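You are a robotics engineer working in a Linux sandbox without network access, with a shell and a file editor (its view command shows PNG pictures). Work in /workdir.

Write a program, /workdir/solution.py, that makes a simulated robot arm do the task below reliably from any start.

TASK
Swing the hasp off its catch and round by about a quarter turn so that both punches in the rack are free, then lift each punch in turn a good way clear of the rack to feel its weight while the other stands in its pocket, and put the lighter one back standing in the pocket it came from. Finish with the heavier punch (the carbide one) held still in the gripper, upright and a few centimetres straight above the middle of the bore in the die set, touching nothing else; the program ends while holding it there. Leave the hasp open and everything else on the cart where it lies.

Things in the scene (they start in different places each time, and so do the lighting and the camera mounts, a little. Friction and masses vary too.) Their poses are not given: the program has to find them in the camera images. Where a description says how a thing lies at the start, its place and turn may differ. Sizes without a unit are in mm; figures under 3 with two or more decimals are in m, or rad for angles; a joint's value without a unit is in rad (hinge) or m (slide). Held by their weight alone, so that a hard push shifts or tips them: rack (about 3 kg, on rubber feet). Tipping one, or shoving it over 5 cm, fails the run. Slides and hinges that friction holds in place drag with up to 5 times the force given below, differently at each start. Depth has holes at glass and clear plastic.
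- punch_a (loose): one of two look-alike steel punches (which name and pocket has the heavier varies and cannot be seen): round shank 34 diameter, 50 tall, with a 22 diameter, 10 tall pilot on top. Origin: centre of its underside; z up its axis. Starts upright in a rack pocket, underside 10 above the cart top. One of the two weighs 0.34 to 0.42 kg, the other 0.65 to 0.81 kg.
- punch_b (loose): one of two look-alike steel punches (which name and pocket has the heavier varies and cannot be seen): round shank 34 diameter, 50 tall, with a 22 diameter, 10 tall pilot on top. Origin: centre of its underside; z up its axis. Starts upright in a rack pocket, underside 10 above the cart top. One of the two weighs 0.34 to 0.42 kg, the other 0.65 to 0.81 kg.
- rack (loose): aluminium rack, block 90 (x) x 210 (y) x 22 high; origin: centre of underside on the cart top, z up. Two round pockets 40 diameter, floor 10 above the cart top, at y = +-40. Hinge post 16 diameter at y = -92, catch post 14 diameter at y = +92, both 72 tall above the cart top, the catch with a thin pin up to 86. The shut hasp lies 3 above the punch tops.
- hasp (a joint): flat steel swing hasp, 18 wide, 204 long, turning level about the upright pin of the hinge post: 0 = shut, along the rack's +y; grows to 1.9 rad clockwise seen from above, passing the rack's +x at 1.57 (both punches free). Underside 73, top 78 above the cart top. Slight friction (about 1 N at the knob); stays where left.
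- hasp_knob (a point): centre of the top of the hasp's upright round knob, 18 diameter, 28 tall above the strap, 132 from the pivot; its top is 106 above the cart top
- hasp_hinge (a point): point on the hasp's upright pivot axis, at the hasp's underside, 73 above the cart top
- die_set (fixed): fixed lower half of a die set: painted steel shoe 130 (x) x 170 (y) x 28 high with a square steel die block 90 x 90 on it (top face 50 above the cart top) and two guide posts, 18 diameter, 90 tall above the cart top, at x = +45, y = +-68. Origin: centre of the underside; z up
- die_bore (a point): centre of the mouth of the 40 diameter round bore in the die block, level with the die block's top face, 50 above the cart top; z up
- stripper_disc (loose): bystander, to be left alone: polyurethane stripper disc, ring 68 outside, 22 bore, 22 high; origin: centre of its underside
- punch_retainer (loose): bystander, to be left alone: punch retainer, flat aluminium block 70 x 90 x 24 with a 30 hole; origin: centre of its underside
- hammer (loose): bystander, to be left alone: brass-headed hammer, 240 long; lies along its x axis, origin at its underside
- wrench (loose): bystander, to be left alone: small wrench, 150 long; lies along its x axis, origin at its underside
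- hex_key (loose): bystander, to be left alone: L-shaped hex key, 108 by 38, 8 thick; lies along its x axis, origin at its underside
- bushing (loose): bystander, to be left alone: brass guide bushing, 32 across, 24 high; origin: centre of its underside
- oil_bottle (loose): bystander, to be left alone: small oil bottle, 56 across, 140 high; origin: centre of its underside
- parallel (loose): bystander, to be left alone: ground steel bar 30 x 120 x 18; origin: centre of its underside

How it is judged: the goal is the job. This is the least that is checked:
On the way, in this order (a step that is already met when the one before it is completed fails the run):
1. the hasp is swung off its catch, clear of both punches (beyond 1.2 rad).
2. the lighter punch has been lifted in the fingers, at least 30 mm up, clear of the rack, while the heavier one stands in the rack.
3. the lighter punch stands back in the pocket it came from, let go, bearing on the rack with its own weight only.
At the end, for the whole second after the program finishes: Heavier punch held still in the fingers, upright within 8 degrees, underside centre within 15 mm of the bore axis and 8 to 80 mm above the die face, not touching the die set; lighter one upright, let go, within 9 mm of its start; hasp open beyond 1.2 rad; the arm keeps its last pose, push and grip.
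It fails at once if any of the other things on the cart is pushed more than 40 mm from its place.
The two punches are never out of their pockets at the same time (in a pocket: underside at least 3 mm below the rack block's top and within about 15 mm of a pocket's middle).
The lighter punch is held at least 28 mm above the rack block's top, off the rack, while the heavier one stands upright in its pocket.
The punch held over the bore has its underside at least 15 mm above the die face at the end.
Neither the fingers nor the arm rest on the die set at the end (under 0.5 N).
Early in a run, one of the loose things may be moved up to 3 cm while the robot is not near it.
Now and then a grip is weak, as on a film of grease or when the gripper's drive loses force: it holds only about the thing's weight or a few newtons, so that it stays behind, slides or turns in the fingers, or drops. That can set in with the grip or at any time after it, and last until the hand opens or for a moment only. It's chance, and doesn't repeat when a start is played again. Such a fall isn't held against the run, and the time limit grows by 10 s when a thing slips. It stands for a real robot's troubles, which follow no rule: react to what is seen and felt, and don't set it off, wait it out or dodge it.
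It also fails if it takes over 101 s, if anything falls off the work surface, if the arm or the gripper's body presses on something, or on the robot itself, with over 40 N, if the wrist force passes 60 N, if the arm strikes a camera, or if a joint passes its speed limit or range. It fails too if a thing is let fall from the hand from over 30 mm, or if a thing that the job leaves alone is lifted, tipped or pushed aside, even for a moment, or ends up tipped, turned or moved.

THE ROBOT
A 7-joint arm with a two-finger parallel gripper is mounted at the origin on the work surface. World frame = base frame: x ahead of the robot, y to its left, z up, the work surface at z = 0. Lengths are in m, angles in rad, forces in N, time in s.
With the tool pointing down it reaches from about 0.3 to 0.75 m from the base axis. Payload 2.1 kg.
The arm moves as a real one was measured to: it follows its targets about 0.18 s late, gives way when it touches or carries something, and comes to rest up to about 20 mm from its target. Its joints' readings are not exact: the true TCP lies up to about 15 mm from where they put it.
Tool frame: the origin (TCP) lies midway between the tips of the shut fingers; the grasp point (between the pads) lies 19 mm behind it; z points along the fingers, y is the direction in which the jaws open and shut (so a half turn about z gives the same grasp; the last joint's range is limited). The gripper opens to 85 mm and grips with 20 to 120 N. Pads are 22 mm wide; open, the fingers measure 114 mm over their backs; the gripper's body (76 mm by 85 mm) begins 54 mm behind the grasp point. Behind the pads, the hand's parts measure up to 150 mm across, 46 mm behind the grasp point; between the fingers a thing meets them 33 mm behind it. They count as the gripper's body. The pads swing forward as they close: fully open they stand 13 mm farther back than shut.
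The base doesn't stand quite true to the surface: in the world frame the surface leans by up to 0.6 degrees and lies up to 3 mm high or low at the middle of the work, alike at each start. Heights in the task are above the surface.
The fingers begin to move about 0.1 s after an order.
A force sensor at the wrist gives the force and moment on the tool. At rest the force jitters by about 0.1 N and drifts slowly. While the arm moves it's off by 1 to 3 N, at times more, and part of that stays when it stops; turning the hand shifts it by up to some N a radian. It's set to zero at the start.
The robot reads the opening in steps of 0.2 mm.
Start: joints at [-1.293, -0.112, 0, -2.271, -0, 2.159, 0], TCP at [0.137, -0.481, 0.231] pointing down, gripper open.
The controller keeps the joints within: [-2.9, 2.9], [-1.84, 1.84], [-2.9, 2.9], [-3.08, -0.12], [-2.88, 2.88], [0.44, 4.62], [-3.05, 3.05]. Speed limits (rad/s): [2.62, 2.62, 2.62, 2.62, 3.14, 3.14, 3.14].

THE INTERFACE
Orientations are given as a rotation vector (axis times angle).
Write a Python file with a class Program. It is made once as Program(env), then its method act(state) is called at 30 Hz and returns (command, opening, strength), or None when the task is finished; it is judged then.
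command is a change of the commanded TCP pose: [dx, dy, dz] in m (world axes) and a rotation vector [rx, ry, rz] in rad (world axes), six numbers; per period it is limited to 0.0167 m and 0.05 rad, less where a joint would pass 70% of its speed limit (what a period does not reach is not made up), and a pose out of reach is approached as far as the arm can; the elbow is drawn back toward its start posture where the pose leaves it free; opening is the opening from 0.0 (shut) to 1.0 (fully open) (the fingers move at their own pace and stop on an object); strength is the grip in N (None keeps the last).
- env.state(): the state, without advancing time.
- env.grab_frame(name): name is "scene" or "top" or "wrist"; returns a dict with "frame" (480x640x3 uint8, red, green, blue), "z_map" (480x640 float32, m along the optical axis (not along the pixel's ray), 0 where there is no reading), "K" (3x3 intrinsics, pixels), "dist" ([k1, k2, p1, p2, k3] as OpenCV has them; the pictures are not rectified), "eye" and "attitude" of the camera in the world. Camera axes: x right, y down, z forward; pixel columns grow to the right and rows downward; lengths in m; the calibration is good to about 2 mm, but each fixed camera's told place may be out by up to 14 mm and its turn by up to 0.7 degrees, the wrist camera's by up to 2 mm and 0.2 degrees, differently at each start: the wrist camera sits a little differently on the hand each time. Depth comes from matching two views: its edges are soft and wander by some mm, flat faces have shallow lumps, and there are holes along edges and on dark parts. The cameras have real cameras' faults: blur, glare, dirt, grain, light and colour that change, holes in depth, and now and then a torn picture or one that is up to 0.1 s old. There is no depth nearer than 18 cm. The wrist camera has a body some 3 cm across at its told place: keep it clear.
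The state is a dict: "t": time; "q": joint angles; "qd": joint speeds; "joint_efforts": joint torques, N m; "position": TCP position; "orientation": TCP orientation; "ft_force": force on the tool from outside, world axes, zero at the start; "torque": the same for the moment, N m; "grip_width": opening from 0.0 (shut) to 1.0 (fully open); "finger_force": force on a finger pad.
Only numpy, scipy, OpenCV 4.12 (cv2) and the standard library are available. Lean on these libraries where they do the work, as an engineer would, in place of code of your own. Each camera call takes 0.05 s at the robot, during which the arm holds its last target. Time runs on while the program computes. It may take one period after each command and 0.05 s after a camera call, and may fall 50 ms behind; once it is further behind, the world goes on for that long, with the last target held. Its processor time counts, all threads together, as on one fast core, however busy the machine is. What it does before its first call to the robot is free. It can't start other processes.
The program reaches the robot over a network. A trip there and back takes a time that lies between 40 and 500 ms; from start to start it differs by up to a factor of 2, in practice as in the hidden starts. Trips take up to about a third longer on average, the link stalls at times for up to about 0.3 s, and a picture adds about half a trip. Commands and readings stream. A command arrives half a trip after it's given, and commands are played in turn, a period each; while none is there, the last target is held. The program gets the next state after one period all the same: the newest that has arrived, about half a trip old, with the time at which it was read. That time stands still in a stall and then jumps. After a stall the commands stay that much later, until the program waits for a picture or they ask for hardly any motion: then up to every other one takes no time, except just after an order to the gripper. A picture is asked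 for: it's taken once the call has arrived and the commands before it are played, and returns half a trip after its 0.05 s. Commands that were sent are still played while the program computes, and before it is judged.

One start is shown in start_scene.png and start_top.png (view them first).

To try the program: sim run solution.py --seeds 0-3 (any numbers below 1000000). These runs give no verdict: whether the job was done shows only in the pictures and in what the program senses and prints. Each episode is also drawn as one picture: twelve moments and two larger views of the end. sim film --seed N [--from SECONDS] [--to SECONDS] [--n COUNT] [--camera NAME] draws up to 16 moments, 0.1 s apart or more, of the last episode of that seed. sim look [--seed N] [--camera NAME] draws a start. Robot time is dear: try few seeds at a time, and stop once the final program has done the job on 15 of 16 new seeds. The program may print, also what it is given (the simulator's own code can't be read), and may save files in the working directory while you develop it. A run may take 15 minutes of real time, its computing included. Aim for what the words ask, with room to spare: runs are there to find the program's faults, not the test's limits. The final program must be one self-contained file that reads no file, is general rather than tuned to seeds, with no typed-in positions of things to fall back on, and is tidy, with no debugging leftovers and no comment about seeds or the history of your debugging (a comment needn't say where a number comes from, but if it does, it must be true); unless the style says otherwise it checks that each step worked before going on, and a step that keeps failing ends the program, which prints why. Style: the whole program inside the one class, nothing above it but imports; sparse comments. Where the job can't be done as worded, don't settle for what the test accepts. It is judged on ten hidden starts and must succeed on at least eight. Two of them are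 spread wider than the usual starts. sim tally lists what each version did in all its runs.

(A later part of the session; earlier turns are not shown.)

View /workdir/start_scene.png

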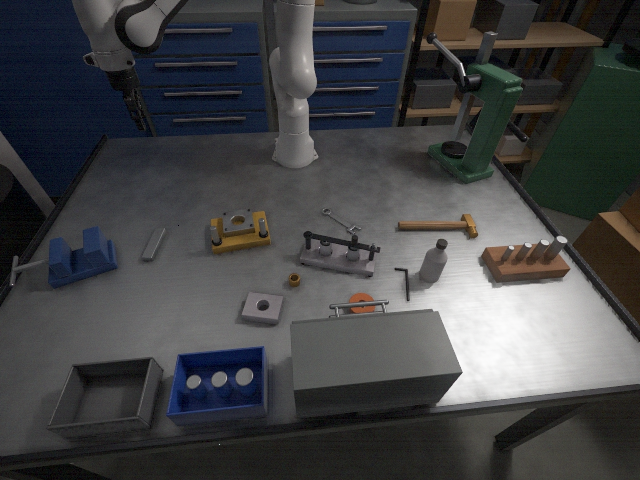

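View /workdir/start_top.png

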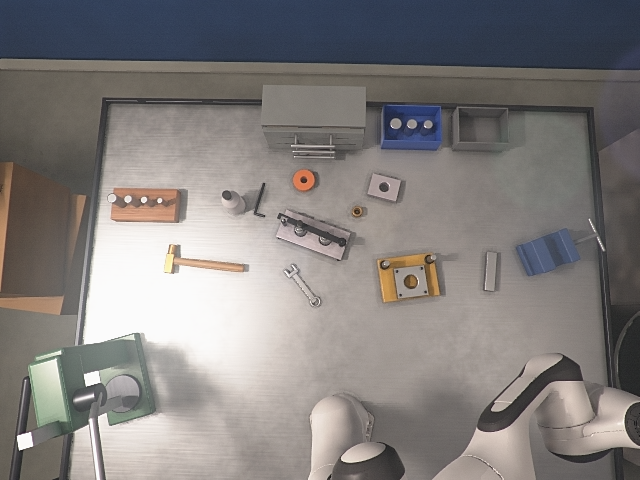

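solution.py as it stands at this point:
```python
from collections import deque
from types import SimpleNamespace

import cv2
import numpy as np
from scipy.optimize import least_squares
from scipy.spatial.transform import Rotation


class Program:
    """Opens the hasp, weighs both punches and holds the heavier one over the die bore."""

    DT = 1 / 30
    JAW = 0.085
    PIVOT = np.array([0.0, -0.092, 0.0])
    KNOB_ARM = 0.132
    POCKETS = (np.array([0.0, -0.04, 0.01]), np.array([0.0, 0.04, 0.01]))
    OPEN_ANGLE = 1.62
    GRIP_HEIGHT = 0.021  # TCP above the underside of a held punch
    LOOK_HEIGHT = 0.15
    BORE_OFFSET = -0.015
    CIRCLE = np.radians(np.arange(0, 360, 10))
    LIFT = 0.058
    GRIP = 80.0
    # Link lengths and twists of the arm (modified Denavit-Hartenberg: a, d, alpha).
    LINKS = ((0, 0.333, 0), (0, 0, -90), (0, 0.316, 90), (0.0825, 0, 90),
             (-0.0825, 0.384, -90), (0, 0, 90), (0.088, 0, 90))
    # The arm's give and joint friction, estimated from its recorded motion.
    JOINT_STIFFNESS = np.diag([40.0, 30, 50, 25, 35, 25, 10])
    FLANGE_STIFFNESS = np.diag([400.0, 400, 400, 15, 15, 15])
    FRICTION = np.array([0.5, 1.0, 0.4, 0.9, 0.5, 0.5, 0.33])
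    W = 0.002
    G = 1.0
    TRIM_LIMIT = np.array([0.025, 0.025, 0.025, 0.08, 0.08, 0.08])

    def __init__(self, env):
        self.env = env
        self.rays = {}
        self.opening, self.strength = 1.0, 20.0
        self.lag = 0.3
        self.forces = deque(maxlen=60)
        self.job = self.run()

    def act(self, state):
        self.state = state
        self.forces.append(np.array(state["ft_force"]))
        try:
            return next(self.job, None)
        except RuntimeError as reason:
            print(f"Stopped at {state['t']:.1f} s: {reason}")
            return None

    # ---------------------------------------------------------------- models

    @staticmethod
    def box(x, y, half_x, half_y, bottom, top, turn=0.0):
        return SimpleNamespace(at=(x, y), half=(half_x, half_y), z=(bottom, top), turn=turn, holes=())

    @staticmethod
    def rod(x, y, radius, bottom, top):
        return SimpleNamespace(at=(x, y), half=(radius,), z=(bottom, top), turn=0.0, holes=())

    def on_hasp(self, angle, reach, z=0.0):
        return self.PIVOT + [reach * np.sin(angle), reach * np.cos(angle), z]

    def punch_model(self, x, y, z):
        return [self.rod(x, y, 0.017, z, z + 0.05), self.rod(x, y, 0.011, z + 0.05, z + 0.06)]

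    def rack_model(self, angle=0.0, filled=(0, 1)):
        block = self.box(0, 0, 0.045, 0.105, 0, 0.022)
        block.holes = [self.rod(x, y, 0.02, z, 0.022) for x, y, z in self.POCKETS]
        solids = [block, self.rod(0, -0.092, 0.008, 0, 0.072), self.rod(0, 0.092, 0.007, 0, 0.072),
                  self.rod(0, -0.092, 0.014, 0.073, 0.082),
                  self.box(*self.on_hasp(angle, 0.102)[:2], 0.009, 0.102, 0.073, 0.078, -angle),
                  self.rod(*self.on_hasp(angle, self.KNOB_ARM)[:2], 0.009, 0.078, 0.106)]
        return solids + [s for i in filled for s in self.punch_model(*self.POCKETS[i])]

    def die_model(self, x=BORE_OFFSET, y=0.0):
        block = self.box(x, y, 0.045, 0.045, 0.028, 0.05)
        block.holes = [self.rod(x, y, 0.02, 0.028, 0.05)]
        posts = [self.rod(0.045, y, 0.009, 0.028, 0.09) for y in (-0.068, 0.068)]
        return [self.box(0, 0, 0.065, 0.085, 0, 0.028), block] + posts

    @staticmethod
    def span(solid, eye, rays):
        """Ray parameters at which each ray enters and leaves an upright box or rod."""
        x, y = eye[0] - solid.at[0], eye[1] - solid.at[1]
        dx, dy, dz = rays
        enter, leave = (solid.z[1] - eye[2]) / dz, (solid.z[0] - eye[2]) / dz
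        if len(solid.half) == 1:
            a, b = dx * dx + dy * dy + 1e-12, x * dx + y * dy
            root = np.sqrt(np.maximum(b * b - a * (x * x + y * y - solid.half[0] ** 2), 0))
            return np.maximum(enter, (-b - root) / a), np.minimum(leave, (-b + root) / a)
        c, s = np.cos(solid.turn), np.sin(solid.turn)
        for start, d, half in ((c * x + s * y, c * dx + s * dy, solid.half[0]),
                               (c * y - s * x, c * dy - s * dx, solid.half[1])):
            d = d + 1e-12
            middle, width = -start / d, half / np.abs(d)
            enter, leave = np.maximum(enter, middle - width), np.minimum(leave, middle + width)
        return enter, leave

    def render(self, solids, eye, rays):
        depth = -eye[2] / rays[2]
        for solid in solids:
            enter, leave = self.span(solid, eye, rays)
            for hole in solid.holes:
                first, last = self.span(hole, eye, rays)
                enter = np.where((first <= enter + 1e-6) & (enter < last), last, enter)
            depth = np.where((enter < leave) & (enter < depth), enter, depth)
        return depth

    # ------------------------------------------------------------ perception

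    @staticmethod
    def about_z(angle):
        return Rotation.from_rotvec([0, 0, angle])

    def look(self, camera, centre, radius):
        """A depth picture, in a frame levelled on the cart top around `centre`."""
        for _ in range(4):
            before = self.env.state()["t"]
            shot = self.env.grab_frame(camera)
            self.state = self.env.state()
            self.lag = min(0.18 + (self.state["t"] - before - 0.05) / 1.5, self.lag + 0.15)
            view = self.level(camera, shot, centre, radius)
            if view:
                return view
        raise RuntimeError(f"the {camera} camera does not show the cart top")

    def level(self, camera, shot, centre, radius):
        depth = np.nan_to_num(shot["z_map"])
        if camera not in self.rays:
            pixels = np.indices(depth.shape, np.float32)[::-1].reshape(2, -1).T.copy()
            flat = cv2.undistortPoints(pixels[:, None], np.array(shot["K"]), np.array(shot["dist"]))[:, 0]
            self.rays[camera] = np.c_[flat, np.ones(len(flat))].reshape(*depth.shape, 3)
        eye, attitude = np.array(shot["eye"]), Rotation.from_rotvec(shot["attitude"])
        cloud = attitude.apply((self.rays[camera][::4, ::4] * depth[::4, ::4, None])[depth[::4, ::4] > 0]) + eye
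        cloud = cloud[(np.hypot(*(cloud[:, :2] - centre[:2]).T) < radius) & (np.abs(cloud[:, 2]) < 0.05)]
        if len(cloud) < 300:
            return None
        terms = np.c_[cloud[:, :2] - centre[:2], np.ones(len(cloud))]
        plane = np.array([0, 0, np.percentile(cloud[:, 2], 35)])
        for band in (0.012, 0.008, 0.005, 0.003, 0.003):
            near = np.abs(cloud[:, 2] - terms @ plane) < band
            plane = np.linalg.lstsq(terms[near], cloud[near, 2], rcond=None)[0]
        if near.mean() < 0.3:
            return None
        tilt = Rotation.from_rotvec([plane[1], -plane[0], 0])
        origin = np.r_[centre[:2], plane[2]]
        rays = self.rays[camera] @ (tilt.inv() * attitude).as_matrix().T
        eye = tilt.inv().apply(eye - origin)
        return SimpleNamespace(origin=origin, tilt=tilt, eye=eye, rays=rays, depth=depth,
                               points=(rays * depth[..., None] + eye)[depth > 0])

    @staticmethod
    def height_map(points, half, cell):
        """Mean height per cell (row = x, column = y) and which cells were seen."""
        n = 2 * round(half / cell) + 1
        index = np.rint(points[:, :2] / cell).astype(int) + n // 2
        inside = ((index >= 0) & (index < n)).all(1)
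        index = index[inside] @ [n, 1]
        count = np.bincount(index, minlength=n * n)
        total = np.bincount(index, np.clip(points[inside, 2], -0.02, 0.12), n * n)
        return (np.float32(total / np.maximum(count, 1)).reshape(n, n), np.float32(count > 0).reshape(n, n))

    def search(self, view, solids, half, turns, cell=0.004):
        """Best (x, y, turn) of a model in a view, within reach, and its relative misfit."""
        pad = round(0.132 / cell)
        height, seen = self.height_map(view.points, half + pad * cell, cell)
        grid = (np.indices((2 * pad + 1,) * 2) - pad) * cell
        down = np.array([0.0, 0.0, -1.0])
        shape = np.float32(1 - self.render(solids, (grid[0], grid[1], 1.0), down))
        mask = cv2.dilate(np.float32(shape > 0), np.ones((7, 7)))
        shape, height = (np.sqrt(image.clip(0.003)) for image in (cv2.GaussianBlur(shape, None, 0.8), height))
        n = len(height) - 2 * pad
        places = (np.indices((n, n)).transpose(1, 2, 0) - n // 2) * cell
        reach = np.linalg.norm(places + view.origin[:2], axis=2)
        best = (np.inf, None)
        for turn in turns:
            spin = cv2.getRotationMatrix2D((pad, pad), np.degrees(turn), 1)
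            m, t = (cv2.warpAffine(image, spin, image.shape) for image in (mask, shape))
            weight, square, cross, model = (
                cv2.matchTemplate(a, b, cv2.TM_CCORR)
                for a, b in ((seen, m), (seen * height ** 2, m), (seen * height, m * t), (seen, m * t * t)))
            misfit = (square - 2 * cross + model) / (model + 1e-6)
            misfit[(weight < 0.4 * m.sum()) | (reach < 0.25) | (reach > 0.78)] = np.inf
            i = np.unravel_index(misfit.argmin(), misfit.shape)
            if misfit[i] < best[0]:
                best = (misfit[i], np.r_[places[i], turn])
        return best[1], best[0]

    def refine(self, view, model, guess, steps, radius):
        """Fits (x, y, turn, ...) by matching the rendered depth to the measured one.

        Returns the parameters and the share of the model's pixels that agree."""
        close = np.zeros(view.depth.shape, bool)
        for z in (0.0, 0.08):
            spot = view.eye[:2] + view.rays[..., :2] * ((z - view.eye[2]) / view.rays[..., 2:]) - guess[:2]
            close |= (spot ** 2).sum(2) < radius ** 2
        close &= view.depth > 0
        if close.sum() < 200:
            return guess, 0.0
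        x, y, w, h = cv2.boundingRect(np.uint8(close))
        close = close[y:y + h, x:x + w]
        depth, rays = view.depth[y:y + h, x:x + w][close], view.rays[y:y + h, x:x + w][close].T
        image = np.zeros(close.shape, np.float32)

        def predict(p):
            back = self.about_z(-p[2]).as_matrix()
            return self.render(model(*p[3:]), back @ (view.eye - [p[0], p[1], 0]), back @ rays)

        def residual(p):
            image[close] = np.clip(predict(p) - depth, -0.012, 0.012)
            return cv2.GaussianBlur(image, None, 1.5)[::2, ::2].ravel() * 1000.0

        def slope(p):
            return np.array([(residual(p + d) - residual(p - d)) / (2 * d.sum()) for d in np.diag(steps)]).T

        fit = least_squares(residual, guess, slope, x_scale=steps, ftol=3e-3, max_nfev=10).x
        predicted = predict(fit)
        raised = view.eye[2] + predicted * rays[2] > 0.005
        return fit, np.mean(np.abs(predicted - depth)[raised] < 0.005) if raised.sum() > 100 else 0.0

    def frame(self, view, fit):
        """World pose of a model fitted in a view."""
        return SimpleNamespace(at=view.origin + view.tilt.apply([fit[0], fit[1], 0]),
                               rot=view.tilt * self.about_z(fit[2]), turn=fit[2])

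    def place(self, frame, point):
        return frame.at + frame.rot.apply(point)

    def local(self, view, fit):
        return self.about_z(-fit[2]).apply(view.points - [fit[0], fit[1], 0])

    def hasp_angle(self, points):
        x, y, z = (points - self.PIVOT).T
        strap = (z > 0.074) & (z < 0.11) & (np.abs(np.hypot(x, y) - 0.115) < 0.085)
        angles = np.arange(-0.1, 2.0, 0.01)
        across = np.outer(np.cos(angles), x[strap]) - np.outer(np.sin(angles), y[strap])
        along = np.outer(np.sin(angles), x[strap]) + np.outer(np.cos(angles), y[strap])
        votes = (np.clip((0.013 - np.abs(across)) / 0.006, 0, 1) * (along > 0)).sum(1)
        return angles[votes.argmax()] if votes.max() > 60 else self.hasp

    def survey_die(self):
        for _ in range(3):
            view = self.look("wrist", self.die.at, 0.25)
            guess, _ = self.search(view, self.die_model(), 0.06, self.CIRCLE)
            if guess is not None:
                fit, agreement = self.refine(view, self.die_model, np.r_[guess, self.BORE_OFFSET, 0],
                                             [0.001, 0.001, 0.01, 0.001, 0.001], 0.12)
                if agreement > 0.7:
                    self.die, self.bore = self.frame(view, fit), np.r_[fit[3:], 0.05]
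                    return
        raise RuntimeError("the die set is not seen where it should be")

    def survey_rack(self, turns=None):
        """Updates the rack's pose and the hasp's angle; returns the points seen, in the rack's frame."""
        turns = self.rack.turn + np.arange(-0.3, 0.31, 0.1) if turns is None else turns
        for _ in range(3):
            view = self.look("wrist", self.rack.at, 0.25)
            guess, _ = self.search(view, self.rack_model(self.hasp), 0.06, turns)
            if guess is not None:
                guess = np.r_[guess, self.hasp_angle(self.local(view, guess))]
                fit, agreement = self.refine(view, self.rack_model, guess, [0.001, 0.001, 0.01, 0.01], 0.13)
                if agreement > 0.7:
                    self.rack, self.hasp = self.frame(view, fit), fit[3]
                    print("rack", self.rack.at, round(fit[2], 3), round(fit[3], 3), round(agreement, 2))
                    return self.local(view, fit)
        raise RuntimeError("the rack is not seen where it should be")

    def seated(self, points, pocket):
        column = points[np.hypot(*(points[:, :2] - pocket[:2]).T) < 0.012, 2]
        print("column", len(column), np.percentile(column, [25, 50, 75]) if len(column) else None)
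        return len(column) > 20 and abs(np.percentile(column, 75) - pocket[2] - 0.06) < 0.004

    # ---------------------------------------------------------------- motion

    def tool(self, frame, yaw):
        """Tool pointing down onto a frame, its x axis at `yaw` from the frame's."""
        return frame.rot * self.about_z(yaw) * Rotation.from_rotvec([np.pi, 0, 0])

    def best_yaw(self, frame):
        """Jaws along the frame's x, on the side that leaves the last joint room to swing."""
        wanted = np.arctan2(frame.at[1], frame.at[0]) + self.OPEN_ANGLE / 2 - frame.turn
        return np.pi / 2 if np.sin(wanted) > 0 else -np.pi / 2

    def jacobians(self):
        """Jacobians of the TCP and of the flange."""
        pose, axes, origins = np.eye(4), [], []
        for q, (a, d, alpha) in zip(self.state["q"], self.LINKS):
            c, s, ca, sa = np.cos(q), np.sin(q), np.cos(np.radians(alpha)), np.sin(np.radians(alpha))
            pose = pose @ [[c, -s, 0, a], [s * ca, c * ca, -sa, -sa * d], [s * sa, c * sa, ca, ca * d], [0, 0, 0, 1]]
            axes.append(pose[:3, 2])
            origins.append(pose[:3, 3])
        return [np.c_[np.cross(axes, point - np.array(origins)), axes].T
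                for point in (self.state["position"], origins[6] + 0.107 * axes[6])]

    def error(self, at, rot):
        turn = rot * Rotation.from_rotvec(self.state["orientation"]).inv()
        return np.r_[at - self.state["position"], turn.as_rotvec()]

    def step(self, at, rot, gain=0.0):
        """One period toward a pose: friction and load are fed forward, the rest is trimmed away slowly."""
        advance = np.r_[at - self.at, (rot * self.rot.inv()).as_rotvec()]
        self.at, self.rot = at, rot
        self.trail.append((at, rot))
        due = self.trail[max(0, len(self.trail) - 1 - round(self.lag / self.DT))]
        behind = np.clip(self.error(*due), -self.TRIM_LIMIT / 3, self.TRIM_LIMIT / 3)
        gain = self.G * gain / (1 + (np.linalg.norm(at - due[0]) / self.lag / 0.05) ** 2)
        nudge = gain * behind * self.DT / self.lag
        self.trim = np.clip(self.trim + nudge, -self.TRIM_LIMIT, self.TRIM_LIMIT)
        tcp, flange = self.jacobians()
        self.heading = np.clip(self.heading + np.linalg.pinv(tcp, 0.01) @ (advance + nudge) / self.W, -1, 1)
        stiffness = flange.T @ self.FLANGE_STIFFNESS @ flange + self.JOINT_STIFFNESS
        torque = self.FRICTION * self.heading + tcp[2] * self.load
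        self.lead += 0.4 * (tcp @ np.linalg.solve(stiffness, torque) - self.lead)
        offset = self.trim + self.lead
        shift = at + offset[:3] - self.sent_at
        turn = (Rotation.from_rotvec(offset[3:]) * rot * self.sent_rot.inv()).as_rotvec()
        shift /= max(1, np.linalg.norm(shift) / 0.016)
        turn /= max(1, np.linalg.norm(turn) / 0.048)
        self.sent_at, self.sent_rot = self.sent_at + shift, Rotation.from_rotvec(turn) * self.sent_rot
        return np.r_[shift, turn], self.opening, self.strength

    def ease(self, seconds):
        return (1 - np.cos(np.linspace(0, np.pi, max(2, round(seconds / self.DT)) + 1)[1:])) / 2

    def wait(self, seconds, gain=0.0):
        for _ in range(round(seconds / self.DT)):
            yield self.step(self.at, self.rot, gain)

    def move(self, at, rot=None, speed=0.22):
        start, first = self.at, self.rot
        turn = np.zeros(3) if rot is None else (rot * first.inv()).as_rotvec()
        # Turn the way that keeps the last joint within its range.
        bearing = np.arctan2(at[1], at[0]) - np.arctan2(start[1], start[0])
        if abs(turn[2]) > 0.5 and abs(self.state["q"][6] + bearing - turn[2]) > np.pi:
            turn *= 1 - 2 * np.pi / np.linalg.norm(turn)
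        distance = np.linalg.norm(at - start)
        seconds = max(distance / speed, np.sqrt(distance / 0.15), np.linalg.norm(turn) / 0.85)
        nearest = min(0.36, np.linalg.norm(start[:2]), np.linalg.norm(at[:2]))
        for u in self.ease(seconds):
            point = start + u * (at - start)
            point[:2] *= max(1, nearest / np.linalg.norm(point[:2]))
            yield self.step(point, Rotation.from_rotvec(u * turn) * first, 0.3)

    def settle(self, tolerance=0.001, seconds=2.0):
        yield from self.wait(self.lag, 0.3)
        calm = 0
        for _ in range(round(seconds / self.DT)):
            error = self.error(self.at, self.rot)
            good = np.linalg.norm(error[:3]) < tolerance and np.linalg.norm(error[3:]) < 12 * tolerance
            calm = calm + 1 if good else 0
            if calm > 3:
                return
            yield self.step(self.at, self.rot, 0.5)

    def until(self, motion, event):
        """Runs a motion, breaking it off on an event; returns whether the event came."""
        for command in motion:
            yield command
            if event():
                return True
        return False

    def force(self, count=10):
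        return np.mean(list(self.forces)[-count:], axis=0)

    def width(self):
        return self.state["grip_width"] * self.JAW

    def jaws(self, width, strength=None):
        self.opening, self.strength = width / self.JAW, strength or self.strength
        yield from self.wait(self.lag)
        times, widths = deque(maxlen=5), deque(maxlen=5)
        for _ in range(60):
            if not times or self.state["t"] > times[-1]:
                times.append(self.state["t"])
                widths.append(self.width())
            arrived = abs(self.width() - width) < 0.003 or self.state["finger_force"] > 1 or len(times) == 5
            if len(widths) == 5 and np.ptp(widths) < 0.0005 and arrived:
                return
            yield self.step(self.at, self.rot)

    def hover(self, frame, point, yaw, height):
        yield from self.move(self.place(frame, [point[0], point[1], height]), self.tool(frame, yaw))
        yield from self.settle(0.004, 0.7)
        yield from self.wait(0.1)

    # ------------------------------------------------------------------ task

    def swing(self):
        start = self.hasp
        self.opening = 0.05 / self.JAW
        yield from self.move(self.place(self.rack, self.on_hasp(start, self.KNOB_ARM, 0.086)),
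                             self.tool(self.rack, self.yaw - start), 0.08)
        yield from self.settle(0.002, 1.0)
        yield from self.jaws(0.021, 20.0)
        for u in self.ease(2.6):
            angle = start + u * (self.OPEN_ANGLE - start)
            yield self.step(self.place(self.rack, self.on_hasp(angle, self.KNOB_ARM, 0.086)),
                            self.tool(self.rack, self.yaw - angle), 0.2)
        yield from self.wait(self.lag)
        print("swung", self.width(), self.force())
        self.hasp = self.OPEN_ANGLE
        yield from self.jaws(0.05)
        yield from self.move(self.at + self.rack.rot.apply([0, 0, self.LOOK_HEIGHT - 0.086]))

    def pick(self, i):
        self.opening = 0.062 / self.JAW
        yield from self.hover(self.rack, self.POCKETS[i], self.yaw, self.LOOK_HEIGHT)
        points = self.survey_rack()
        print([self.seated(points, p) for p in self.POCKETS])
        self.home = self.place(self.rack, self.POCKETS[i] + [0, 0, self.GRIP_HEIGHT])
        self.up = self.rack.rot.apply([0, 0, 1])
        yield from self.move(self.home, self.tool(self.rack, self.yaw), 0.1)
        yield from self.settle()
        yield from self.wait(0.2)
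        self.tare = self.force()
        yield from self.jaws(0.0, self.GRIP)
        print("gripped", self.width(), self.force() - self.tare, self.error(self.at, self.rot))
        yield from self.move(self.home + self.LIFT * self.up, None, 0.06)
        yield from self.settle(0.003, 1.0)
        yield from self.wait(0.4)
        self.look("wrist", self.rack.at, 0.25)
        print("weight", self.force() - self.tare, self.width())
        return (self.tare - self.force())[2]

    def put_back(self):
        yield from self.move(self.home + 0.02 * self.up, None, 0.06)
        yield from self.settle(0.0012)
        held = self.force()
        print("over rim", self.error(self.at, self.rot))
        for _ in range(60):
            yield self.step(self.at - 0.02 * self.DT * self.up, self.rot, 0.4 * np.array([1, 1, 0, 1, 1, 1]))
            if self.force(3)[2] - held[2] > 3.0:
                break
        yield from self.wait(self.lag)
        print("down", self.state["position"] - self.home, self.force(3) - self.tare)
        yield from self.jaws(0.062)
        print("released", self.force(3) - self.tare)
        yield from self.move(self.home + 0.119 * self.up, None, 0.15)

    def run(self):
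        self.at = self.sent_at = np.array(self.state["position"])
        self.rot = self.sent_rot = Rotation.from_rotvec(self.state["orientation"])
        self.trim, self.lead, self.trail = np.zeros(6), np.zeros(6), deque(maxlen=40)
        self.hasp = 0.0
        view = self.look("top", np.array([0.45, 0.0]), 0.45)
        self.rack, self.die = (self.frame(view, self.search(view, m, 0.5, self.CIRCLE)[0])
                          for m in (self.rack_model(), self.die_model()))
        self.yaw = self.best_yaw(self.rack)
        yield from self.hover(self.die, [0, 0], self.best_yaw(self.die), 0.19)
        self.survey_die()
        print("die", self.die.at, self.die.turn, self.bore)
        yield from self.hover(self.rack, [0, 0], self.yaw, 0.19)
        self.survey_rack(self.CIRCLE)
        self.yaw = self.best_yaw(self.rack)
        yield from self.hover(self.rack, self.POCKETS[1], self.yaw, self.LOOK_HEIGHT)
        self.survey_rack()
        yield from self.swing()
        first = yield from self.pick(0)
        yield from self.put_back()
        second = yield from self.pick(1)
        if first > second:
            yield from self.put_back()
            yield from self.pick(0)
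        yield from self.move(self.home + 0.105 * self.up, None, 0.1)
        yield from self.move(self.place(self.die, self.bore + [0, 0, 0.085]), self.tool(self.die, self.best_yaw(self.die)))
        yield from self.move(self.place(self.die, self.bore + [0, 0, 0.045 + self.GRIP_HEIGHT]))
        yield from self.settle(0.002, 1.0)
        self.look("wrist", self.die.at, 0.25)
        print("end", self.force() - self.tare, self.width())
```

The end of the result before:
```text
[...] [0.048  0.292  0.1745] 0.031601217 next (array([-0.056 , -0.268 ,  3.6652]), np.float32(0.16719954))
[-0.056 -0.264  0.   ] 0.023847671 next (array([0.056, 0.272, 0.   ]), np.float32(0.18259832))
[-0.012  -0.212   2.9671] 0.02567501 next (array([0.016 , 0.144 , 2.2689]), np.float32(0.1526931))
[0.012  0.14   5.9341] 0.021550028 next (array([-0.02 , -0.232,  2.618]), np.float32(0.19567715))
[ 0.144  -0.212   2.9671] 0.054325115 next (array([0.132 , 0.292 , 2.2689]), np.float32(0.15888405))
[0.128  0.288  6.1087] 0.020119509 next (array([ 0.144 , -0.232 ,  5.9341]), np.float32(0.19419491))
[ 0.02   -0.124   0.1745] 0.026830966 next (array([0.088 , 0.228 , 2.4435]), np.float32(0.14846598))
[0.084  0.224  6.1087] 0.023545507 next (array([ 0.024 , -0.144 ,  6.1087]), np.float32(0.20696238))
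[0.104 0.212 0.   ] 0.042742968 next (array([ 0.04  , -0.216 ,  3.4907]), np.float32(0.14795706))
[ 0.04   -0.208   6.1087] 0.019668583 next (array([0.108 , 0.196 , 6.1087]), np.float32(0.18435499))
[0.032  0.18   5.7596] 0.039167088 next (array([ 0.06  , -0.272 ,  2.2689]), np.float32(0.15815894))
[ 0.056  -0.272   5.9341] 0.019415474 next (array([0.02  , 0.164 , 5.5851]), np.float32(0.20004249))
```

```bash
cd /workdir; cat > solution.py <<'E'
from collections import deque
from itertools import product
from types import SimpleNamespace

import cv2
import numpy as np
from scipy.optimize import least_squares
from scipy.spatial.transform import Rotation


class Program:
    """Opens the hasp, weighs both punches and holds the heavier one over the die bore.

    The steps are generators that yield one command a period."""

    DT = 1 / 30
    UP = np.array([0.0, 0.0, 1.0])
    DOWNWARD = Rotation.from_rotvec([np.pi, 0, 0])
    CIRCLE = np.radians(np.arange(0, 360, 10))

    PIVOT = np.array([0.0, -0.092, 0.0])
    KNOB_ARM = 0.132
    POCKETS = (np.array([0.0, -0.04, 0.01]), np.array([0.0, 0.04, 0.01]))

    OPEN_ANGLE = 1.62
    FREE_ANGLE = 1.35
    LOOK_HEIGHT = 0.15
    WEIGH_HEIGHT = 0.068
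    GRIP_HEIGHT = 0.021  # TCP above the underside of a punch taken from its pocket
    GRIP = 80.0
    JAW = 0.085
    CELL = 0.004

    # Modified Denavit-Hartenberg parameters: a, d, alpha.
    LINKS = ((0, 0.333, 0), (0, 0, -90), (0, 0.316, 90), (0.0825, 0, 90),
             (-0.0825, 0.384, -90), (0, 0, 90), (0.088, 0, 90))
    LIMITS = np.array([[-2.9, -1.84, -2.9, -3.08, -2.88, 0.44, -3.05], [2.9, 1.84, 2.9, -0.12, 2.88, 4.62, 3.05]])
    # The arm's give and most of its joint friction, checked against its recorded motion.
    JOINT_STIFFNESS = np.diag([40.0, 30, 50, 25, 35, 25, 10])
    FLANGE_STIFFNESS = np.diag([400.0, 400, 400, 15, 15, 15])
    FRICTION = np.array([0.42, 0.88, 0.34, 0.78, 0.43, 0.43, 0.28])
    TRIM_LIMIT = np.array([0.025, 0.025, 0.025, 0.08, 0.08, 0.08])

    def __init__(self, env):
        self.env = env
        self.rays = {}
        self.relief = np.zeros((500, 500), np.float32)
        self.lags, self.lag = [], 0.3
        self.forces, self.trail = deque(maxlen=30), deque(maxlen=40)
        self.trim, self.lead, self.heading = np.zeros(6), np.zeros(6), np.zeros(7)
        self.opening, self.strength, self.load = 1.0, 20.0, 0.0
        self.hasp = 0.0
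        self.stray = None
        self.job = self.run()

    def act(self, state):
        self.state = state
        self.forces.append(np.array(state["ft_force"]))
        try:
            return next(self.job, None)
        except RuntimeError as reason:
            self.say(f"giving up: {reason}")
            return None

    def say(self, text):
        print(f"{self.state['t']:5.1f} s  {text}")

    # ---------------------------------------------------------------- models

    @staticmethod
    def box(x, y, half_x, half_y, bottom, top, turn=0.0):
        return SimpleNamespace(at=(x, y), half=(half_x, half_y), z=(bottom, top), turn=turn, holes=())

    @staticmethod
    def rod(x, y, radius, bottom, top):
        return SimpleNamespace(at=(x, y), half=(radius,), z=(bottom, top), holes=())

    def on_hasp(self, angle, reach, z=0.0):
        return self.PIVOT + [reach * np.sin(angle), reach * np.cos(angle), z]

    def rack_model(self, angle=0.0, filled=(0, 1)):
        block = self.box(0, 0, 0.045, 0.105, 0, 0.022)
        block.holes = [self.rod(x, y, 0.02, z, 0.022) for x, y, z in self.POCKETS]
        solids = [block, self.rod(0, -0.092, 0.008, 0, 0.072), self.rod(0, -0.092, 0.014, 0.073, 0.082),
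                  self.rod(0, 0.092, 0.007, 0, 0.072),
                  self.box(*self.on_hasp(angle, 0.102)[:2], 0.009, 0.102, 0.073, 0.078, -angle),
                  self.rod(*self.on_hasp(angle, self.KNOB_ARM)[:2], 0.009, 0.078, 0.106)]
        for x, y, z in (self.POCKETS[i] for i in filled):
            solids += [self.rod(x, y, 0.017, z, z + 0.05), self.rod(x, y, 0.011, z + 0.05, z + 0.06)]
        return solids

    def die_model(self, x=-0.015, y=0.0):
        """The die block stands at (x, y) on its shoe."""
        block = self.box(x, y, 0.045, 0.045, 0.028, 0.05)
        block.holes = [self.rod(x, y, 0.02, 0.028, 0.05)]
        posts = [self.rod(0.045, side, 0.009, 0.028, 0.09) for side in (-0.068, 0.068)]
        return [self.box(0, 0, 0.065, 0.085, 0, 0.028), block] + posts

    @staticmethod
    def punch_distance(points, middle, axis):
        """Signed distance of points from a punch's surface."""
        along = (points - middle) @ axis
        out = np.linalg.norm(points - middle - np.outer(along, axis), axis=1)
        shank = np.maximum(out - 0.017, np.abs(along + 0.005) - 0.025)
        return np.minimum(shank, np.maximum(out - 0.011, np.abs(along) - 0.03))

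    @staticmethod
    def hand_points(width):
        """Points filling the hand, in the tool frame: fingers, linkage, body, wrist and camera."""
        finger = (width / 2, width / 2 + 0.014)
        parts = [((-0.011, 0.011), finger, (-0.04, -0.004)), ((-0.011, 0.011), np.negative(finger), (-0.04, -0.004)),
                 ((-0.018, 0.018), (-0.065, 0.065), (-0.1, -0.054)), ((-0.04, 0.04), (-0.045, 0.045), (-0.17, -0.073)),
                 ((-0.06, 0.06), (-0.06, 0.06), (-0.3, -0.17)), ((-0.092, -0.052), (-0.05, 0.05), (-0.16, -0.13))]
        return np.vstack([np.stack(np.meshgrid(*(np.linspace(a, b, 2 + int(abs(b - a) / 0.009)) for a, b in part)),
                                   -1).reshape(-1, 3) for part in parts])

    @staticmethod
    def span(solid, eye, rays):
        """Depths at which each ray enters and leaves an upright box or rod."""
        x, y = eye[0] - solid.at[0], eye[1] - solid.at[1]
        dx, dy, dz = rays
        enter, leave = (solid.z[1] - eye[2]) / dz, (solid.z[0] - eye[2]) / dz
        if len(solid.half) == 1:
            a, b, c = dx * dx + dy * dy + 1e-12, x * dx + y * dy, x * x + y * y - solid.half[0] ** 2
            root = np.sqrt(np.maximum(b * b - a * c, 0))
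            return np.maximum(enter, (-b - root) / a), np.minimum(leave, (-b + root) / a)
        c, s = np.cos(solid.turn), np.sin(solid.turn)
        for start, d, half in ((c * x + s * y, c * dx + s * dy + 1e-12, solid.half[0]),
                               (c * y - s * x, c * dy - s * dx + 1e-12, solid.half[1])):
            middle, width = -start / d, half / np.abs(d)
            enter, leave = np.maximum(enter, middle - width), np.minimum(leave, middle + width)
        return enter, leave

    def render(self, solids, eye, rays):
        depth = -eye[2] / rays[2]
        for solid in solids:
            enter, leave = self.span(solid, eye, rays)
            for hole in solid.holes:
                first, last = self.span(hole, eye, rays)
                enter = np.where((first <= enter + 1e-6) & (enter < last), last, enter)
            depth = np.where((enter < leave) & (enter < depth), enter, depth)
        return depth

    # ------------------------------------------------------------ perception

    def about_z(self, angle):
        return Rotation.from_rotvec(angle * self.UP)

    @staticmethod
    def place(frame, point):
        return frame.at + frame.rot.apply(point)

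    @staticmethod
    def within(frame, point):
        return frame.rot.inv().apply(point - frame.at)

    def frame(self, view, fit):
        """World pose of a model fitted in a view."""
        return SimpleNamespace(at=self.place(view, [fit[0], fit[1], 0]), rot=view.rot * self.about_z(fit[2]),
                               turn=fit[2])

    def grab(self, camera):
        before = self.env.state()["t"]
        shot = self.env.grab_frame(camera)
        self.state = self.env.state()
        self.lags.append(0.18 + max(self.state["t"] - before - 0.05, 0) / 1.5)
        self.lag = float(np.percentile(self.lags, 30))
        return shot

    def look(self, camera, centre, radius=0.25):
        """A depth picture, in a frame levelled on the cart top around `centre`."""
        for _ in range(4):
            view = self.level(camera, self.grab(camera), centre, radius)
            if view:
                self.remember(view, 0.003 if camera == "wrist" else 0.012)
                return view
        raise RuntimeError(f"the {camera} camera does not show the cart top")

    def level(self, camera, shot, centre, radius):
        depth = shot["z_map"]
        if camera not in self.rays:
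            pixels = np.indices(depth.shape, np.float32)[::-1].reshape(2, -1).T.copy()
            flat = cv2.undistortPoints(pixels[:, None], np.array(shot["K"]), np.array(shot["dist"]))[:, 0]
            self.rays[camera] = np.c_[flat, np.ones(len(flat))].reshape(*depth.shape, 3)
        eye, attitude = np.array(shot["eye"]), Rotation.from_rotvec(shot["attitude"])
        cloud = attitude.apply((self.rays[camera][::4, ::4] * depth[::4, ::4, None])[depth[::4, ::4] > 0]) + eye
        cloud = cloud[(np.hypot(*(cloud[:, :2] - centre[:2]).T) < radius) & (np.abs(cloud[:, 2]) < 0.05)]
        if len(cloud) < 300:
            return None
        terms = np.c_[cloud[:, :2] - centre[:2], np.ones(len(cloud))]
        plane = np.array([0, 0, np.percentile(cloud[:, 2], 35)])
        for band in (0.012, 0.008, 0.005, 0.003, 0.003):
            near = np.abs(cloud[:, 2] - terms @ plane) < band
            plane = np.linalg.lstsq(terms[near], cloud[near, 2], rcond=None)[0]
        if near.mean() < 0.3:
            return None
        view = SimpleNamespace(at=np.r_[centre[:2], plane[2]], rot=Rotation.from_rotvec([plane[1], -plane[0], 0]),
                               turn=0.0, depth=depth)
        view.rays = self.rays[camera] @ (view.rot.inv() * attitude).as_matrix().T
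        view.eye = self.within(view, eye)
        view.cloud = view.rays * depth[..., None] + view.eye
        view.points = view.cloud[depth > 0]
        return view

    def cells(self, xy, size):
        return np.clip(np.rint(xy / self.CELL).astype(int) + size // 2, 0, size - 1).T

    def height_map(self, xy, z, size):
        """Mean height per cell (row = x, column = y) and which cells were seen."""
        index = np.ravel_multi_index(self.cells(xy, size), (size, size))
        count = np.bincount(index, minlength=size * size).reshape(size, size)
        total = np.bincount(index, z, size * size).reshape(size, size)
        return np.float32(total / np.maximum(count, 1)), count > 0

    def remember(self, view, noise):
        """Enters a view into the map of heights over the cart."""
        points = view.points[(view.points[:, 2] < 0.22) & (np.abs(view.points[:, :2]).max(1) < 2 * view.eye[2])]
        height, seen = self.height_map(points[:, :2] + view.at[:2], points[:, 2], len(self.relief))
        self.relief[seen] = np.where(height > noise, height, 0)[seen]

    def heights(self, xy):
        return self.relief[tuple(self.cells(xy, len(self.relief)))]

    def search(self, view, solids, half, turns):
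        """Best (x, y, turn) of a model in a view, within reach, or None."""
        pad, reach = round(0.132 / self.CELL), round(half / self.CELL)
        height, seen = self.height_map(view.points[:, :2], view.points[:, 2].clip(0, 0.12), 2 * (pad + reach) + 1)
        grid = (np.indices((2 * pad + 1,) * 2) - pad) * self.CELL
        shape = np.float32(1 - self.render(solids, (grid[0], grid[1], 1.0), -self.UP))
        mask, seen = cv2.dilate(np.float32(shape > 0), np.ones((7, 7))), np.float32(seen)
        shape, height = (np.sqrt(image.clip(0.003)) for image in (cv2.GaussianBlur(shape, None, 0.8), height))
        places = (np.indices((2 * reach + 1,) * 2).transpose(1, 2, 0) - reach) * self.CELL
        radius = np.linalg.norm(places + view.at[:2], axis=2)
        best, least = None, 0.14
        for turn in turns:
            spin = cv2.getRotationMatrix2D((pad, pad), np.degrees(turn), 1)
            m, t = (cv2.warpAffine(image, spin, image.shape) for image in (mask, shape))
            weight, square, cross, model = (
                cv2.matchTemplate(a, b, cv2.TM_CCORR)
                for a, b in ((seen, m), (seen * height ** 2, m), (seen * height, m * t), (seen, m * t * t)))
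            misfit = (square - 2 * cross + model) / np.maximum(model, 1e-6)
            misfit[(weight < 0.35 * m.sum()) | (radius < 0.25) | (radius > 0.8)] = np.inf
            i = np.unravel_index(misfit.argmin(), misfit.shape)
            if misfit[i] < least:
                best, least = np.r_[places[i], turn], misfit[i]
        return best

    def refine(self, view, model, guess, steps):
        """Fits (x, y, turn, ...) by matching rendered depth to the measured one; None if they disagree."""
        close = np.zeros(view.depth.shape, bool)
        for z in (0.0, 0.08):
            spot = view.eye[:2] + view.rays[..., :2] * ((z - view.eye[2]) / view.rays[..., 2:]) - guess[:2]
            close |= np.hypot(spot[..., 0], spot[..., 1]) < 0.125
        close &= view.depth > 0
        x, y, w, h = cv2.boundingRect(np.uint8(close))
        close = close[y:y + h, x:x + w]
        depth, rays = view.depth[y:y + h, x:x + w][close], view.rays[y:y + h, x:x + w][close].T
        image = np.zeros(close.shape)

        def predict(p):
            back = self.about_z(-p[2]).as_matrix()
            return self.render(model(*p[3:]), back @ (view.eye - [p[0], p[1], 0]), back @ rays)

        def residual(p):
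            image[close] = np.clip(predict(p) - depth, -0.012, 0.012) * 1000
            return cv2.GaussianBlur(image, None, 1.5)[::2, ::2].ravel()

        def slope(p):
            return np.array([(residual(p + d) - residual(p - d)) / (2 * d.sum()) for d in np.diag(steps)]).T

        fit = least_squares(residual, guess, slope, x_scale=steps, ftol=3e-3, max_nfev=10).x
        predicted = predict(fit)
        agree = (np.abs(predicted - depth) < 0.005)[view.eye[2] + predicted * rays[2] > 0.005]
        return fit if len(agree) > 1000 and agree.mean() > 0.68 else None

    def hasp_angle(self, points):
        x, y, z = (points - self.PIVOT).T
        strap = (z > 0.074) & (z < 0.11) & (np.abs(np.hypot(x, y) - 0.115) < 0.085)
        angles = np.arange(-0.1, 2.0, 0.01)
        across = np.outer(np.cos(angles), x[strap]) - np.outer(np.sin(angles), y[strap])
        along = np.outer(np.sin(angles), x[strap]) + np.outer(np.cos(angles), y[strap])
        votes = (np.clip((0.013 - np.abs(across)) / 0.006, 0, 1) * (along > 0)).sum(1)
        return angles[votes.argmax()] if votes.max() > 60 else self.hasp

    def survey_cart(self):
        for camera in ("top", "scene", "top", "scene"):
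            view = self.look(camera, np.array([0.45, 0.0]), 0.45)
            fits = [self.search(view, model, 0.6, self.CIRCLE) for model in (self.rack_model(), self.die_model())]
            if all(fit is not None for fit in fits):
                self.rack, self.die = (self.frame(view, fit) for fit in fits)
                return
        raise RuntimeError("the rack and the die set are not both in sight")

    def survey_die(self):
        for _ in range(4):
            view = self.look("wrist", self.die.at)
            fit = self.search(view, self.die_model(), 0.06, self.CIRCLE)
            if fit is not None:
                fit = self.refine(view, self.die_model, np.r_[fit, self.die_model()[1].at],
                                  [0.001, 0.001, 0.01, 0.001, 0.001])
            if fit is not None:
                self.die, self.bore = self.frame(view, fit), np.r_[fit[3:], 0.05]
                return
        raise RuntimeError("the die set is not seen where it should be")

    def survey_rack(self, turns=None):
        """Updates the rack's pose and the hasp's angle; returns the points seen, in the rack's frame."""
        turns = self.rack.turn + np.arange(-0.3, 0.31, 0.1) if turns is None else turns
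        for _ in range(4):
            view = self.look("wrist", self.rack.at)
            fit = self.search(view, self.rack_model(self.hasp), 0.06, turns)
            if fit is not None:
                angle = self.hasp_angle(self.about_z(-fit[2]).apply(view.points - [fit[0], fit[1], 0]))
                fit = self.refine(view, self.rack_model, np.r_[fit, angle], [0.001, 0.001, 0.01, 0.01])
            if fit is not None:
                self.rack, self.hasp = self.frame(view, fit), fit[3]
                return self.about_z(-fit[2]).apply(view.points - [fit[0], fit[1], 0])
        raise RuntimeError("the rack is not seen where it should be")

    @staticmethod
    def unseated(points, pocket):
        """Whether a pocket is seen without a punch standing in it."""
        x, y, z = (points - pocket).T
        column = z[np.hypot(x, y) < 0.012]
        return len(column) > 20 and abs(np.percentile(column, 80) - 0.06) > 0.004

    def spot_punch(self, view, missing):
        """Middle and axis, in the view's frame, of a punch that is not in its pocket, or None."""
        odd = (view.depth > 0) & (view.cloud[..., 2] > 0.012) & (view.cloud[..., 2] < 0.125)
        odd &= np.hypot(view.cloud[..., 0], view.cloud[..., 1]) < 0.4
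        explained = np.zeros(odd.shape, np.uint8)
        for frame, solids in ((self.rack, self.rack_model(self.hasp, [1 - missing])),
                              (self.die, self.die_model(*self.bore[:2]))):
            eye = self.within(frame, self.place(view, view.eye))
            rays = self.about_z(-frame.turn).apply(view.rays[odd]).T
            explained[odd] |= self.render(solids, eye, rays) < view.depth[odd] + 0.007
        odd = cv2.morphologyEx(np.uint8(odd & (explained == 0)), cv2.MORPH_OPEN, np.ones((5, 5)))
        high = cv2.morphologyEx(np.uint8(odd & (view.cloud[..., 2] > 0.028)), cv2.MORPH_CLOSE, np.ones((5, 5)))
        count, labels = cv2.connectedComponents(high)
        slope = cv2.morphologyEx(view.depth, cv2.MORPH_GRADIENT, np.ones((3, 3)))
        surface = view.cloud[(odd > 0) & (slope < 0.009)]
        best, least = None, 0.0014
        for label in range(1, count):
            blob = view.cloud[(labels == label) & (odd > 0)]
            if len(blob) < 100 or np.ptp(blob[:, :2], axis=0).max() > 0.085:
                continue
            centre, top = blob[:, :2].mean(0), np.percentile(blob[:, 2], 95)
            points = surface[np.hypot(*(surface[:, :2] - centre).T) < 0.036]
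            points = points[::1 + len(points) // 400]
            if len(points) < 80:
                continue
            long = np.r_[np.linalg.eigh(np.cov(blob[:, :2].T))[1][:, 1], 0]
            for axis in (self.UP, long, -long, self.UP + long, self.UP - long):
                axis = axis / np.linalg.norm(axis)
                middle = np.r_[centre, top - 0.017 - 0.013 * axis[2]]

                def distance(p):
                    return self.punch_distance(points, p[:3], p[3:] / np.linalg.norm(p[3:]))

                fit = least_squares(distance, np.r_[middle, 0.03 * axis], loss="cauchy", f_scale=0.0015,
                                    x_scale=0.01, max_nfev=20).x
                misfit = np.abs(distance(fit)).clip(0, 0.004).mean()
                if misfit < least:
                    best, least = (fit[:3], fit[3:] / np.linalg.norm(fit[3:])), misfit
        return best

    def hangs_still(self):
        """Checks in two wrist pictures that the held punch has neither sunk nor is creeping."""
        patches = []
        for _ in range(4):
            shot = self.grab("wrist")
            tool = SimpleNamespace(at=self.state["position"], rot=Rotation.from_rotvec(self.state["orientation"]))
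            camera = SimpleNamespace(at=np.array(shot["eye"]), rot=Rotation.from_rotvec(shot["attitude"]))
            seen = (self.rays["wrist"] * shot["z_map"][..., None])[200:300, 300:400].reshape(-1, 3)
            x, y, z = self.within(tool, self.place(camera, seen)).T
            if np.sum((np.hypot(x, y) < 0.025) & (np.abs(z - self.hold.at[2] - 0.022) < 0.012)) > 60:
                return False
            pilot = np.array(shot["K"]) @ self.within(camera, self.place(tool, [0, 0, self.hold.at[2] - 0.055]))
            grey = cv2.GaussianBlur(np.float32(shot["frame"]).mean(2), None, 1.2)
            patch = cv2.getRectSubPix(grey, (44, 56), tuple(pilot[:2] / pilot[2]))
            for earlier in patches:
                match = cv2.matchTemplate(patch, earlier[8:-8, 4:-4], cv2.TM_CCOEFF_NORMED)
                if match[8].max() >= match.max() - 0.002:
                    return True
            patches.append(patch)
            yield from self.wait(0.4)
        return False

    # ---------------------------------------------------------------- motion

    def tool(self, frame, yaw):
        """Tool pointing down onto a frame, its x axis at `yaw` from the frame's."""
        return frame.rot * self.about_z(yaw) * self.DOWNWARD

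    def best_yaw(self, frame):
        """Jaws along the frame's x, on the side that leaves the last joint room to swing the hasp."""
        wanted = np.arctan2(frame.at[1], frame.at[0]) + self.OPEN_ANGLE / 2 - frame.turn
        return np.pi / 2 if np.sin(wanted) > 0 else -np.pi / 2

    def kinematics(self, joints):
        """Pose of the TCP, its Jacobian and that of the flange."""
        pose, axes, origins = np.eye(4), [], []
        for q, (a, d, alpha) in zip(joints, self.LINKS):
            c, s, ca, sa = np.cos(q), np.sin(q), np.cos(np.radians(alpha)), np.sin(np.radians(alpha))
            pose = pose @ [[c, -s, 0, a], [s * ca, c * ca, -sa, -sa * d], [s * sa, c * sa, ca, ca * d], [0, 0, 0, 1]]
            axes.append(pose[:3, 2])
            origins.append(pose[:3, 3])
        tcp, flange = (origins[6] + length * axes[6] for length in (0.2804, 0.107))
        return (tcp, Rotation.from_matrix(pose[:3, :3]),
                *(np.c_[np.cross(axes, point - np.array(origins)), axes].T for point in (tcp, flange)))

    def path(self, start, first, end, last):
        """Pose as a function of progress; it keeps off the base and within the last joint's range."""
        ends = []
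        for at, rot in ((start, first), (end, last)):
            lean = Rotation.align_vectors(rot.apply(self.UP), -self.UP)[0]
            bearing = np.arctan2(at[1], at[0])
            yaw = (self.about_z(-bearing) * lean.inv() * rot * self.DOWNWARD).as_rotvec()[2]
            ends.append(np.r_[at, lean.as_rotvec(), bearing + yaw])
        nearest = min(0.36, np.linalg.norm(start[:2]), np.linalg.norm(end[:2]))

        def pose(u):
            p = ends[0] + u * (ends[1] - ends[0])
            p[:2] *= max(1, nearest / np.linalg.norm(p[:2]))
            return p[:3], Rotation.from_rotvec(p[3:6]) * self.about_z(p[6]) * self.DOWNWARD

        return pose, np.linalg.norm((ends[1] - ends[0])[3:])

    def reachable(self, *poses):
        """Whether the arm can pass through the poses with every joint clear of its limits."""
        q, previous = np.array(self.state["q"]), (self.at, self.rot)
        for goal in poses:
            pose, turn = self.path(*previous, *goal)
            for u in np.r_[np.linspace(0, 1, 4 + int(turn / 0.25))[1:], 1, 1]:
                (at, rot), (tcp, attitude, jacobian, _) = pose(u), self.kinematics(q)
                miss = np.r_[at - tcp, (rot * attitude.inv()).as_rotvec()]
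                q = q + np.linalg.pinv(jacobian) @ miss
                if (q < self.LIMITS[0] + 0.2).any() or (q > self.LIMITS[1] - 0.2).any() or q[3] > -0.7:
                    return False
            if np.linalg.norm(miss) > 0.003:
                return False
            previous = goal
        return True

    def error(self, at, rot):
        turn = rot * Rotation.from_rotvec(self.state["orientation"]).inv()
        return np.r_[at - self.state["position"], turn.as_rotvec()]

    def step(self, at, rot, gain=0.0):
        """One period toward a pose: friction and load are fed forward, the rest is trimmed away slowly."""
        advance = np.r_[at - self.at, (rot * self.rot.inv()).as_rotvec()]
        self.at, self.rot = at, rot
        self.trail.append((at, rot))
        due = self.trail[max(0, len(self.trail) - 1 - round(self.lag / self.DT))]
        behind = np.clip(self.error(*due), -self.TRIM_LIMIT / 3, self.TRIM_LIMIT / 3)
        speed = np.linalg.norm(at - due[0]) / self.lag
        nudge = gain * behind * self.DT / self.lag / (1 + (speed / 0.05) ** 2)
        self.trim = np.clip(self.trim + nudge, -self.TRIM_LIMIT, self.TRIM_LIMIT)

        _, _, tcp, flange = self.kinematics(self.state["q"])
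        self.heading = np.clip(self.heading + np.linalg.pinv(tcp, 0.01) @ (advance + nudge) / 0.0015, -1, 1)
        stiffness = flange.T @ self.FLANGE_STIFFNESS @ flange + self.JOINT_STIFFNESS
        torque = self.FRICTION * self.heading + tcp[2] * self.load
        self.lead += 0.4 * (tcp @ np.linalg.solve(stiffness, torque) - self.lead)

        offset = self.trim + self.lead
        shift = at + offset[:3] - self.sent_at
        turn = (Rotation.from_rotvec(offset[3:]) * rot * self.sent_rot.inv()).as_rotvec()
        shift /= max(1, np.linalg.norm(shift) / 0.016)
        turn /= max(1, np.linalg.norm(turn) / 0.048)
        self.sent_at, self.sent_rot = self.sent_at + shift, Rotation.from_rotvec(turn) * self.sent_rot
        return np.r_[shift, turn], self.opening, self.strength

    def ease(self, seconds):
        return (1 - np.cos(np.linspace(0, np.pi, max(2, round(seconds / self.DT)) + 1)[1:])) / 2

    def wait(self, seconds, gain=0.0):
        for _ in range(round(seconds / self.DT)):
            yield self.step(self.at, self.rot, gain)

    def move(self, at, rot=None, speed=0.22):
        pose, turn = self.path(self.at, self.rot, at, self.rot if rot is None else rot)
        distance = np.linalg.norm(at - self.at)
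        for u in self.ease(max(distance / speed, np.sqrt(distance / 0.15), turn / 0.8)):
            yield self.step(*pose(u), 0.2)

    def rise(self, height, speed=0.15):
        """Straight up until the TCP is at least this high over the cart."""
        gap = height - self.at[2] + self.rack.at[2]
        if gap > 0:
            yield from self.move(self.at + self.rack.rot.apply(gap * self.UP), None, speed)

    def settle(self, tolerance=0.0012, seconds=2.0):
        yield from self.wait(self.lag, 0.2)
        calm = 0
        for _ in range(round(seconds / self.DT)):
            error = self.error(self.at, self.rot)
            good = np.linalg.norm(error[:3]) < tolerance and np.linalg.norm(error[3:]) < 14 * tolerance
            calm = calm + 1 if good else 0
            if calm > 3:
                return
            yield self.step(self.at, self.rot, 0.35)

    def travel(self, at, rot=None, speed=0.22, tolerance=0.004, seconds=0.7):
        yield from self.move(at, rot, speed)
        yield from self.settle(tolerance, seconds)

    def hover(self, frame, point, height):
        yield from self.travel(self.place(frame, [point[0], point[1], height]), self.tool(frame, self.best_yaw(frame)))
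        yield from self.wait(0.1)

    @staticmethod
    def until(motion, event):
        """Runs a motion, breaking it off on an event; returns whether the event came."""
        for command in motion:
            yield command
            if event():
                return True
        return False

    def force(self, count=10):
        return np.mean(list(self.forces)[-count:], axis=0)

    def pushed(self, limit):
        """An event: the force on the tool differs from what it is now by more than the limit."""
        start = self.force()
        return lambda: np.linalg.norm(self.force(3) - start) > limit

    def width(self):
        return self.state["grip_width"] * self.JAW

    def jaws(self, width, strength=None):
        closing = width < self.width()
        self.opening, self.strength = width / self.JAW, strength or self.strength
        widths = {}
        for _ in range(60):
            yield self.step(self.at, self.rot)
            widths[self.state["t"]] = self.width()
            recent = list(widths.values())[-4:]
            arrived = abs(self.width() - width) < 0.002 or (closing and self.state["finger_force"] > 0.3)
            if arrived and len(recent) == 4 and np.ptp(recent) < 0.0005:
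                return

    # ------------------------------------------------------------------ hasp

    def arc(self, start, yaw):
        for u in self.ease(1.2 + self.OPEN_ANGLE - start):
            self.hasp = start + u * (self.OPEN_ANGLE - start)
            yield self.step(self.place(self.rack, self.on_hasp(self.hasp, self.KNOB_ARM, 0.087)),
                            self.tool(self.rack, yaw - self.hasp), 0.1)
        yield from self.wait(self.lag)

    def swing_hasp(self):
        """Leads the knob round between the pads, with a little play so that the rack is not dragged."""
        self.opening = 0.05 / self.JAW
        yaw, knob = self.best_yaw(self.rack), self.on_hasp(self.hasp, self.KNOB_ARM, 0.087)
        rot = self.tool(self.rack, yaw - self.hasp)
        yield from self.move(self.place(self.rack, knob + 0.05 * self.UP), rot)
        descent = self.travel(self.place(self.rack, knob), rot, 0.08, 0.0025)
        if not (yield from self.until(descent, self.pushed(10))):
            yield from self.jaws(0.021, 20.0)
            if (yield from self.until(self.arc(self.hasp, yaw), self.pushed(16))):
                self.say("the hasp resists")
            yield from self.jaws(0.04)
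        yield from self.rise(self.LOOK_HEIGHT)

    # --------------------------------------------------------------- punches

    def holding(self):
        return self.width() > 0.015

    def firm(self):
        return abs(self.width() - self.hold.width) < 0.0015 and self.state["finger_force"] > 0.65 * self.GRIP

    def carried(self, frame, underside, yaw):
        """Tool pose that puts the held punch upright with its underside at a point of a frame."""
        rot = frame.rot * self.about_z(yaw)
        return self.place(frame, underside) + rot.apply(self.hold.at), rot * self.hold.rot

    def grip(self, at, rot, hold):
        """Advances the open hand to a pose and closes it; returns whether it has a punch's shank."""
        self.hold, hold.width = hold, 0.0
        if (yield from self.until(self.travel(at, rot, 0.1, 0.0012, 2.0), self.pushed(12))):
            self.say("the fingers met something on the way down")
            return False
        yield from self.wait(0.15)
        self.tare, opening = self.force(), self.opening
        yield from self.jaws(0.0, self.GRIP)
        hold.width = self.width()
        if 0.028 < hold.width < 0.038 and self.firm():
            self.load = 5.0
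            return True
        self.say("no firm grip on the shank")
        yield from self.jaws(opening * self.JAW)
        return False

    def let_go(self, width=0.06):
        """Opens the hand and draws it back along the fingers, then up."""
        self.load = 0.0
        if self.width() < width - 0.003:
            yield from self.jaws(width)
        if self.rot.apply(self.UP)[2] > -0.95:
            yield from self.move(self.at - self.rot.apply(0.05 * self.UP), None, 0.1)
        yield from self.rise(self.LOOK_HEIGHT)

    def dropped(self):
        self.say("the punch slipped out of the fingers")
        self.stray = np.array(self.state["position"])
        self.load = 0.0
        yield from self.rise(self.LOOK_HEIGHT)
        yield from self.jaws(0.06)

    def take(self, i):
        """Grips punch i, or the other one if that is out of its pocket; returns which, or None."""
        if self.stray is None:
            self.opening = 0.06 / self.JAW
            yield from self.hover(self.rack, self.POCKETS[i], self.LOOK_HEIGHT)
            points = self.survey_rack()
            if self.hasp < self.FREE_ANGLE:
                self.say(f"the hasp stands at only {self.hasp:.2f} rad")
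                yield from self.swing_hasp()
                return None
            for j in (i, 1 - i):
                if self.unseated(points, self.POCKETS[j]):
                    self.say(f"punch {j} is not standing in its pocket")
                    i, self.stray = j, self.place(self.rack, self.POCKETS[j])
                    break
        if self.stray is not None:
            self.current = i
            return i if (yield from self.retrieve(i)) else None
        self.hold = SimpleNamespace(at=self.GRIP_HEIGHT * self.UP, rot=self.DOWNWARD)
        if (yield from self.grip(*self.carried(self.rack, self.POCKETS[i], self.best_yaw(self.rack)), self.hold)):
            return i
        yield from self.let_go()
        return None

    def weigh(self):
        """Lifts the punch clear and returns its weight, or None if the grip did not hold."""
        height = self.WEIGH_HEIGHT if self.stray is None else self.clearance(self.at)
        lift = self.travel(self.at + self.rack.rot.apply((height - self.hold.floor) * self.UP), None, 0.06, 0.003, 0.8)
        if (yield from self.until(lift, lambda: not self.firm())):
            return None
        if (yield from self.until(self.wait(0.45), lambda: not self.firm())):
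            return None
        weight = (self.tare - self.force())[2]
        if not 2.0 < weight < 10.0:
            return None
        self.load = weight
        return weight

    def run(self):
        yield
E
```

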